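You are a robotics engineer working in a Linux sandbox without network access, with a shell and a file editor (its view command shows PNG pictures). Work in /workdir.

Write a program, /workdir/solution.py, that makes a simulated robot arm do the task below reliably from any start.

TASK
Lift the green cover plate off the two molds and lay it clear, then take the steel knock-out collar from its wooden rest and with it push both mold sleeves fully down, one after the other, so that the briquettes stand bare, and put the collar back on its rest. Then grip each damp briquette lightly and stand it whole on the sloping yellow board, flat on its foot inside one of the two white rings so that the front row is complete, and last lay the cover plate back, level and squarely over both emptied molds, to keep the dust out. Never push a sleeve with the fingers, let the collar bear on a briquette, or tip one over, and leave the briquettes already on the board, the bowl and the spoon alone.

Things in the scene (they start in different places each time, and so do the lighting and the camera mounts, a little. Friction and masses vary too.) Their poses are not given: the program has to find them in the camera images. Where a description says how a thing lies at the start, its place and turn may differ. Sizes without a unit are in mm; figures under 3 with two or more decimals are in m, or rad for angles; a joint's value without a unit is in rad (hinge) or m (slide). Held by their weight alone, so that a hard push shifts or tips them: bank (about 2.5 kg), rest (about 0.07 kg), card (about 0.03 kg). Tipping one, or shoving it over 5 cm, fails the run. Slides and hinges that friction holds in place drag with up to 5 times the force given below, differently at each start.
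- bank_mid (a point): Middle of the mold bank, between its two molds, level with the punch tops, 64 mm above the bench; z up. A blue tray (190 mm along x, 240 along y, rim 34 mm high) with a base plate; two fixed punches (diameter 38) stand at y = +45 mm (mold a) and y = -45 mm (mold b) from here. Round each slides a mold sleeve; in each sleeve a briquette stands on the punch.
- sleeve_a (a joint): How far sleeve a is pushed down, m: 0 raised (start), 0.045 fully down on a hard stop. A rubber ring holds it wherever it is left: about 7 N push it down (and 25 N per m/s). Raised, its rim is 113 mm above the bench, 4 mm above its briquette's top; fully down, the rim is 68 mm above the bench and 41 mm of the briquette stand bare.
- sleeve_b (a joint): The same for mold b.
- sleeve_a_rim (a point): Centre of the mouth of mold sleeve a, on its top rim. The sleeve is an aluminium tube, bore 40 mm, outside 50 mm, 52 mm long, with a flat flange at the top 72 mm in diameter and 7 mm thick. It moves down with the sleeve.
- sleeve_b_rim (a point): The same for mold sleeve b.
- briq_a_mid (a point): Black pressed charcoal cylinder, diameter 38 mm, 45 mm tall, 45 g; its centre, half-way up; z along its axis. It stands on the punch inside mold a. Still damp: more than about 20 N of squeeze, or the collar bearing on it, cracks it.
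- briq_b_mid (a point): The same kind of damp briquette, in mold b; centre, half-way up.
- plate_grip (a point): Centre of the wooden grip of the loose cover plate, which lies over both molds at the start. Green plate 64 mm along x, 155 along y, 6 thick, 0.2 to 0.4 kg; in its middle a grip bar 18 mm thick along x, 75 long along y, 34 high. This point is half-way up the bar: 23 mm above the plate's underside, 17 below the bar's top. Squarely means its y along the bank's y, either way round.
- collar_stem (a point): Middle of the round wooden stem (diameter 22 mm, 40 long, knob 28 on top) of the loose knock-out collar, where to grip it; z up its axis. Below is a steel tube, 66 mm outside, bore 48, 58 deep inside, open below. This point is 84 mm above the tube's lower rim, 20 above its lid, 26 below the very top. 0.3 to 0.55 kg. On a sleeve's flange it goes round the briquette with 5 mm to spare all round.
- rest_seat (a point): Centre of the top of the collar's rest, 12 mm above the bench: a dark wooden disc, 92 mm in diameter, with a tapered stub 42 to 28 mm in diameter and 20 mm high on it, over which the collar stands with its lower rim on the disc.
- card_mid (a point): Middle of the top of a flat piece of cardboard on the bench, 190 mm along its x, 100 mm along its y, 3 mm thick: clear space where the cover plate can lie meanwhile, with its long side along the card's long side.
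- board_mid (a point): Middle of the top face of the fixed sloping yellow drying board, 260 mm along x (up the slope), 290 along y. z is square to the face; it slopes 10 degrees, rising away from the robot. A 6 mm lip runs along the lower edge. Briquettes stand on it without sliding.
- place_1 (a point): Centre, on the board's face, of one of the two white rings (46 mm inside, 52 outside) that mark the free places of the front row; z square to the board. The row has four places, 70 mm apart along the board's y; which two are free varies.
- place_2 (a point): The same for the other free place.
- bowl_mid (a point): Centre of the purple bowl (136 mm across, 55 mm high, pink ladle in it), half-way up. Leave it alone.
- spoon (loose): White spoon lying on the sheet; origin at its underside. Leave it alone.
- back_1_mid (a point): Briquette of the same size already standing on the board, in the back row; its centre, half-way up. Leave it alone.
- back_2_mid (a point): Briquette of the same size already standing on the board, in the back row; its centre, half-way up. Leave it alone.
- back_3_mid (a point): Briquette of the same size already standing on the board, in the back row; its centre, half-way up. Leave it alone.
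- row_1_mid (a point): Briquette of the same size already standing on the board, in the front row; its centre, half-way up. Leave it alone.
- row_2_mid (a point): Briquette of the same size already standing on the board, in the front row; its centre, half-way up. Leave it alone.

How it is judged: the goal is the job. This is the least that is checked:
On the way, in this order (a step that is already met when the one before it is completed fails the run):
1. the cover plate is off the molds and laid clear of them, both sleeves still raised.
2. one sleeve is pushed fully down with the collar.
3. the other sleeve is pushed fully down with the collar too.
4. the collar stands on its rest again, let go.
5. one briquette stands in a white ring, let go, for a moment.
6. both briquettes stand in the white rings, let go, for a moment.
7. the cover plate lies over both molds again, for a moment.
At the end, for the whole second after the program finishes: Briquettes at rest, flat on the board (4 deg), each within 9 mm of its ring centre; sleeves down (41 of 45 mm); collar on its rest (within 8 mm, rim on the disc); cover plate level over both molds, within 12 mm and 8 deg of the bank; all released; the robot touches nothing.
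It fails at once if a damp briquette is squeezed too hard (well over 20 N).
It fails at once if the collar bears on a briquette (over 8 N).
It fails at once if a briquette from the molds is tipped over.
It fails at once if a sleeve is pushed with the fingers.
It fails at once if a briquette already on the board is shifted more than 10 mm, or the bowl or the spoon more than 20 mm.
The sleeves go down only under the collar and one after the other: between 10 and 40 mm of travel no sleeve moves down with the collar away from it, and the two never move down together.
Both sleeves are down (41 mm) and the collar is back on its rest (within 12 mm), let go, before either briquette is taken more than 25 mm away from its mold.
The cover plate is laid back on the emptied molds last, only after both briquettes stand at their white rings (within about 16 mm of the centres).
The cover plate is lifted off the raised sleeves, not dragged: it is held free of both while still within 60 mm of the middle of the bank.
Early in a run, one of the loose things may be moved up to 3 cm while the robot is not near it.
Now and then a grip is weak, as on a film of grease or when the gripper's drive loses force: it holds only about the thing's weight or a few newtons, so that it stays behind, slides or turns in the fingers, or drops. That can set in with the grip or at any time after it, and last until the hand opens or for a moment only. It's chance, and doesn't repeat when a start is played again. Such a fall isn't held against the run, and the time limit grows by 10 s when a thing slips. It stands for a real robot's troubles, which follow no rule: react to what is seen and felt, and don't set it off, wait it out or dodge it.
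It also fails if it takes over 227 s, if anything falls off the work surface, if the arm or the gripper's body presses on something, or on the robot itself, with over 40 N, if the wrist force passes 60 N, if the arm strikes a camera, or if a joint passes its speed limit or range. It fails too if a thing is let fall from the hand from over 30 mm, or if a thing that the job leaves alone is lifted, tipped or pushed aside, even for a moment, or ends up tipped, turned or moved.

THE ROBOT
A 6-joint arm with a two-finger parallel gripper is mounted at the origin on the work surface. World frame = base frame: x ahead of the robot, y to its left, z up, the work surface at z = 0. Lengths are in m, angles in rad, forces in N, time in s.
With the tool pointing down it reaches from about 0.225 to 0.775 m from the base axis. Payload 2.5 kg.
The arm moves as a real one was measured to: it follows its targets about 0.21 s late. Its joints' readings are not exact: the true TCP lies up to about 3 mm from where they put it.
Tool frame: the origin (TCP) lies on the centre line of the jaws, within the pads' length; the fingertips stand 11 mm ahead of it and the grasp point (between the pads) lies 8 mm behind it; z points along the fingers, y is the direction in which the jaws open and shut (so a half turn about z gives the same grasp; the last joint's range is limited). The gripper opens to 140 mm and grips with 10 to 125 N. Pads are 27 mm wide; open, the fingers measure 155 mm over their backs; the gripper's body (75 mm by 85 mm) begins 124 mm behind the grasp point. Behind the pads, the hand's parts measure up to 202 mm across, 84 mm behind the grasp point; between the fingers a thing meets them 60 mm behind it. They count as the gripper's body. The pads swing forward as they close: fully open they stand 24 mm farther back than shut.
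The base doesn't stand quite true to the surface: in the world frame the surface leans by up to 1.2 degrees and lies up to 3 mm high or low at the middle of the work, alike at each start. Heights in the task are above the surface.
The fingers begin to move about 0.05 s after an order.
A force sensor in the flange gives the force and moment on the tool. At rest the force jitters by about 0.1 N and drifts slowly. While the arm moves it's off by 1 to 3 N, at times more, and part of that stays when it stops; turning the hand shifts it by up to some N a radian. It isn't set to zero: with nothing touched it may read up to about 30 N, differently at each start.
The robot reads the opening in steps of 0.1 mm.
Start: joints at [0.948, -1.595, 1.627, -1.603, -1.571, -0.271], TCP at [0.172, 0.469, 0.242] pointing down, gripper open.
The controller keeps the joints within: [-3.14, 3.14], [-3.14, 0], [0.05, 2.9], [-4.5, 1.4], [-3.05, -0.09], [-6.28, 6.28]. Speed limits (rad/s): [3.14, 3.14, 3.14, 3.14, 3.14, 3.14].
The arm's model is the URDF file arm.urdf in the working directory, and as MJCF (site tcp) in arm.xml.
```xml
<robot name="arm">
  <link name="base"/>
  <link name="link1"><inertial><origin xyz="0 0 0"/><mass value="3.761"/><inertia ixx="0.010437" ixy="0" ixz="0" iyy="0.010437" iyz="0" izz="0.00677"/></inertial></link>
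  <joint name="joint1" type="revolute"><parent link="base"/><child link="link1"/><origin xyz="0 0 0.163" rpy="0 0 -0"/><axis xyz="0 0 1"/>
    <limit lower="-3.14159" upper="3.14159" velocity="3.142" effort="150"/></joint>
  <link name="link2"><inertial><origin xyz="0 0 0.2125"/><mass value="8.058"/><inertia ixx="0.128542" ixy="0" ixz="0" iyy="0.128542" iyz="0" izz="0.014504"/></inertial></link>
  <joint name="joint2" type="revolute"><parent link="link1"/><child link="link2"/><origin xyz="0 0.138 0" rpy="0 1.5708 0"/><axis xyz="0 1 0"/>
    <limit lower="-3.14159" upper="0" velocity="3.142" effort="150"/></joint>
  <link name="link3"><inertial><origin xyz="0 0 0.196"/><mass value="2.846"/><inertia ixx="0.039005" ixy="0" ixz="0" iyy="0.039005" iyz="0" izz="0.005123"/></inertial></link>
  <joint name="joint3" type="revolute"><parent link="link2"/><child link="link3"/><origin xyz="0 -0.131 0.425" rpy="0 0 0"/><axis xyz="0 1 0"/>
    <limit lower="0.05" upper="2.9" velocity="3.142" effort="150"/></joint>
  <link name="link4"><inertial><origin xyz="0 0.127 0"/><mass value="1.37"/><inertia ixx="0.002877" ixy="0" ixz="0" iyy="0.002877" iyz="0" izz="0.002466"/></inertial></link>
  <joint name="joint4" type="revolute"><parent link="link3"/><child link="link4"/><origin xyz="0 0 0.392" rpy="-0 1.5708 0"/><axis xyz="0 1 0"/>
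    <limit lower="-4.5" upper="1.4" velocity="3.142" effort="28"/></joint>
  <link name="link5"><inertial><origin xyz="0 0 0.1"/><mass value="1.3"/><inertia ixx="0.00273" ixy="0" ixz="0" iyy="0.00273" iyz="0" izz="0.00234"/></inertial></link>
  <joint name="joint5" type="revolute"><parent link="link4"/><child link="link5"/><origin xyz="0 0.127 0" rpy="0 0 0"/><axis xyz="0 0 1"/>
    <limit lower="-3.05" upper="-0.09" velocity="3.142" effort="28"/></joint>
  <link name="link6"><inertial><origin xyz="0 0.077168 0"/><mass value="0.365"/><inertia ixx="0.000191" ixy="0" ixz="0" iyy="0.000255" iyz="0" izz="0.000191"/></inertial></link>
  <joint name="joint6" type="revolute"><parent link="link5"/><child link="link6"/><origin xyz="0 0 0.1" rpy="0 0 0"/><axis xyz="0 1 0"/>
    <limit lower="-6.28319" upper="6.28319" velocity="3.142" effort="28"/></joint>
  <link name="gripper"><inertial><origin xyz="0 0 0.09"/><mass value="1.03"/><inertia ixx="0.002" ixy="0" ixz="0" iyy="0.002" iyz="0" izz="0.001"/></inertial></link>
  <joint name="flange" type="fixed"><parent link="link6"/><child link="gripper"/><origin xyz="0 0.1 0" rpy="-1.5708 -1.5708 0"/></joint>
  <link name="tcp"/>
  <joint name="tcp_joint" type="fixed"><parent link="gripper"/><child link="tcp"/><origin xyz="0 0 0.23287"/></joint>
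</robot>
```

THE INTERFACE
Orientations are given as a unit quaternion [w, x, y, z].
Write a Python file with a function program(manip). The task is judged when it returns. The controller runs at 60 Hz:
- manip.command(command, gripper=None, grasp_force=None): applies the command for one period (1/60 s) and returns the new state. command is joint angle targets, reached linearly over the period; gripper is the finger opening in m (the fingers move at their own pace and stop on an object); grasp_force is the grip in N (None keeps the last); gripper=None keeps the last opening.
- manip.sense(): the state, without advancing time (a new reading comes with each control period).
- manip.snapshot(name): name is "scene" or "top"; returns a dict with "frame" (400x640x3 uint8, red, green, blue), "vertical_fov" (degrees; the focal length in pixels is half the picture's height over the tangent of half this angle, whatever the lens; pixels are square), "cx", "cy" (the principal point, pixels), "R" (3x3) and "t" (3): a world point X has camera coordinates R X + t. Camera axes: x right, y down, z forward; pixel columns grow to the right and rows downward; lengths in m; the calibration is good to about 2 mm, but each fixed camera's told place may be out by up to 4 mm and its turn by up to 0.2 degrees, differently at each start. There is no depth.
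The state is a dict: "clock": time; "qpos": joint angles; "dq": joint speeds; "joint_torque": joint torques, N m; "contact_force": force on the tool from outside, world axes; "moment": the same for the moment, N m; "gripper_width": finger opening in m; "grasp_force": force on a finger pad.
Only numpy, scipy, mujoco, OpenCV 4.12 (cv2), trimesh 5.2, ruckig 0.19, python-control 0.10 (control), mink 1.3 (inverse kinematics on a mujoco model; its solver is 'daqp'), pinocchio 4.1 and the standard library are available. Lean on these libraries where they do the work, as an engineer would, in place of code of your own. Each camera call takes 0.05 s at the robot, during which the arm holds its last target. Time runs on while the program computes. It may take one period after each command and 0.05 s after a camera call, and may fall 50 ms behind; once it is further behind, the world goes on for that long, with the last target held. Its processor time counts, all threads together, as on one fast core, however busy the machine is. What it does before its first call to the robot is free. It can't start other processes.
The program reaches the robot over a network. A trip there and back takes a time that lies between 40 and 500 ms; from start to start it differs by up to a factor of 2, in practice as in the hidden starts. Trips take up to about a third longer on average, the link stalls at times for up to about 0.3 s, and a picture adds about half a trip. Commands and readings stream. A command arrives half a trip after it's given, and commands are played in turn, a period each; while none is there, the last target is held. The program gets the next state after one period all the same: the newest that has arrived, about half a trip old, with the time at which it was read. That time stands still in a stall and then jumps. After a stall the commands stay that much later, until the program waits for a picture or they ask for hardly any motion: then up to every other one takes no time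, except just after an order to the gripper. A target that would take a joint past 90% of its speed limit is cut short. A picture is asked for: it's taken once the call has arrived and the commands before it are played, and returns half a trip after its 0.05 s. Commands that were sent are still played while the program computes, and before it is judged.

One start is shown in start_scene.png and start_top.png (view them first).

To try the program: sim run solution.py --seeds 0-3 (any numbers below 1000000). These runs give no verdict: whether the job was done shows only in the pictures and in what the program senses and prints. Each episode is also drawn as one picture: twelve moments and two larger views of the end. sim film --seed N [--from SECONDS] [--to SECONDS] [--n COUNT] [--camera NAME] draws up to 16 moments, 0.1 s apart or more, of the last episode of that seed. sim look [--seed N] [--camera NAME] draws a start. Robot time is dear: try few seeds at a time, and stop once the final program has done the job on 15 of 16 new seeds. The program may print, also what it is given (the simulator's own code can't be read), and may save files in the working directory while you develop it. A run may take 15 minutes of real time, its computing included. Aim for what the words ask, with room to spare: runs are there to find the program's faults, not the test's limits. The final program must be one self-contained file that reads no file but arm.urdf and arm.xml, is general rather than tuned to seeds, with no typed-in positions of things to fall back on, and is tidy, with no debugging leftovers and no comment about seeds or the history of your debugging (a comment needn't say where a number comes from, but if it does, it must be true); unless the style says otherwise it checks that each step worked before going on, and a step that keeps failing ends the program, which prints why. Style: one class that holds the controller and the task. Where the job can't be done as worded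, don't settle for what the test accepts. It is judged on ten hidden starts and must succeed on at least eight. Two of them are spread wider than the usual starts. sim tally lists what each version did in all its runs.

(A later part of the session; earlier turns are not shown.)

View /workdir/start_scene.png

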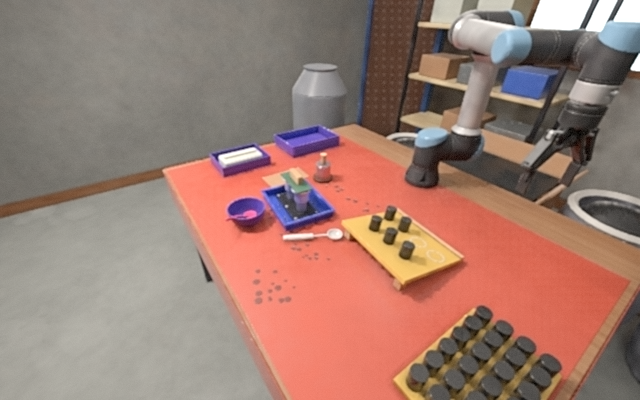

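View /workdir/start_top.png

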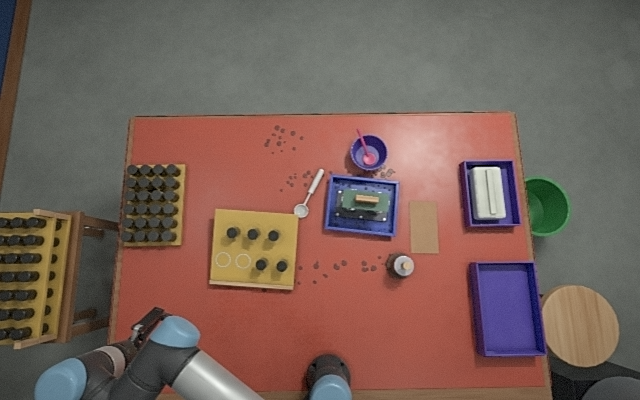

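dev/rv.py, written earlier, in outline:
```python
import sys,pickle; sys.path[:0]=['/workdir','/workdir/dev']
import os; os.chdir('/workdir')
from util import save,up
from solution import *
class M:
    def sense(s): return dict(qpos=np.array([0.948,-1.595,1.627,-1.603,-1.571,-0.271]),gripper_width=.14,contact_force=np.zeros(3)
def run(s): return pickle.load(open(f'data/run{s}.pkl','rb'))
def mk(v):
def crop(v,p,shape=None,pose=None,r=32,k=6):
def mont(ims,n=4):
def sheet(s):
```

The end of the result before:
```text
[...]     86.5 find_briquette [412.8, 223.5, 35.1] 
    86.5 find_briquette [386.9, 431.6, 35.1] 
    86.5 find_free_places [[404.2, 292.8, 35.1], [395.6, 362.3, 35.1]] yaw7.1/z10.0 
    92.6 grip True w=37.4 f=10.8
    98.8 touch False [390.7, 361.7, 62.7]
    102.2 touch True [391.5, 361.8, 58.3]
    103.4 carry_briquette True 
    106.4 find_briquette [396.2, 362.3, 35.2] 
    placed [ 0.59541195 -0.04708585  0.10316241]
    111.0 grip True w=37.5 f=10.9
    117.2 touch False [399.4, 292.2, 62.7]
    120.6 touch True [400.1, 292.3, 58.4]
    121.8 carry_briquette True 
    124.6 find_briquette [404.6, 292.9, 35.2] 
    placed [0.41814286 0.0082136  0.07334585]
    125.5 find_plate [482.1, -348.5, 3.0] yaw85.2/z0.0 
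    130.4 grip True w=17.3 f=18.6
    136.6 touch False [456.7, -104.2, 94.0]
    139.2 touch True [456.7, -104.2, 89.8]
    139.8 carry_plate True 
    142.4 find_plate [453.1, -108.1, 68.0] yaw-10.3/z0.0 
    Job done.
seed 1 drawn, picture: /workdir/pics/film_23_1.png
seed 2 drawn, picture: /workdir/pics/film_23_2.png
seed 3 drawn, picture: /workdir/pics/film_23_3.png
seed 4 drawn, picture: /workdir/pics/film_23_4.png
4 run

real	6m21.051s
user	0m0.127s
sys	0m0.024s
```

```bash
cd /workdir; sim film --seed 1 --from 19.5 --to 28.3 --n 12 --camera scene; sim film --seed 1 --from 19.5 --to 28.3 --n 12 --camera top; cd dev; python3 -c "
from rv import *
plot(3,128,140)"; ls ../data ../pics
```

View /tmp/p.png

```text
picture: /workdir/pics/part_0_1.png
picture: /workdir/pics/part_1_1.png
../data:
all.txt
last.txt
log.txt
probe623.pkl
probe8516.pkl
run0.pkl
run2.pkl
run3.pkl
run4.pkl
s0.pkl
s1.pkl
s10.pkl
s11.pkl
s2.pkl
s3.pkl
s4.pkl
s5.pkl
s6.pkl
s7.pkl
s8.pkl
s9.pkl

../pics:
film_16_10.png
film_16_3.png
film_18_10.png
film_18_3.png
film_19_0.png
film_23_1.png
film_23_2.png
film_23_3.png
film_23_4.png
part_0_1.png
part_1_1.png
```

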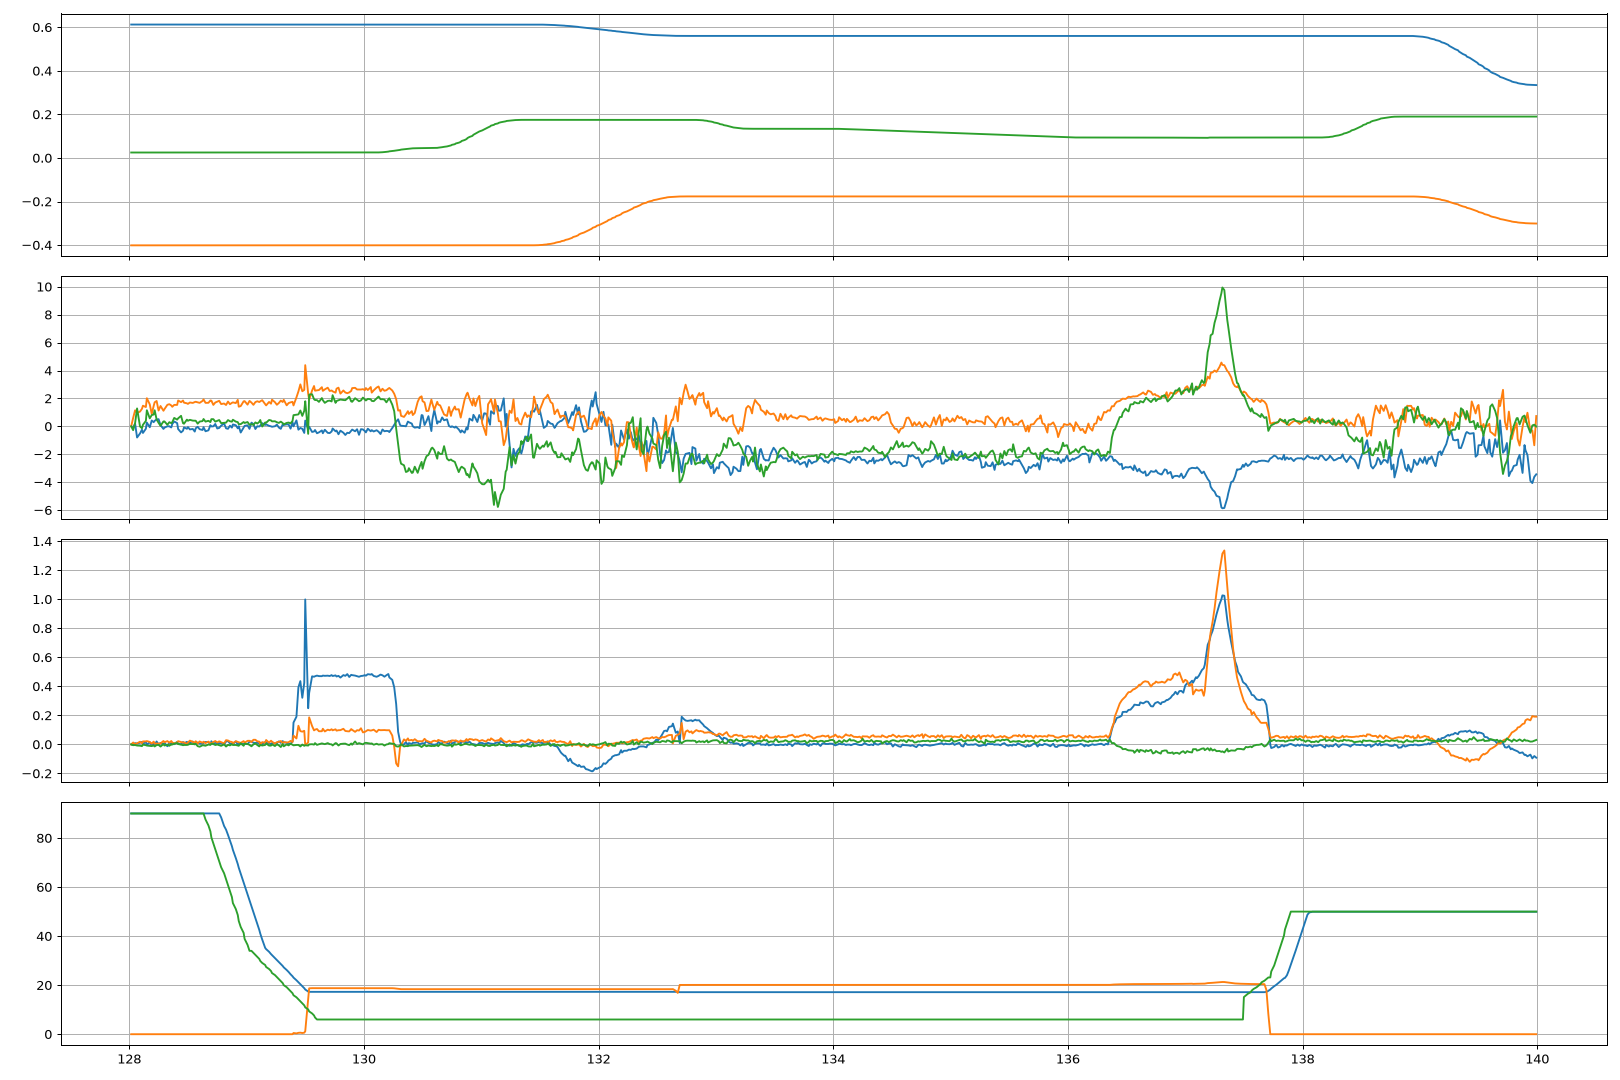

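View /workdir/pics/part_0_1.png

View /workdir/pics/part_1_1.png

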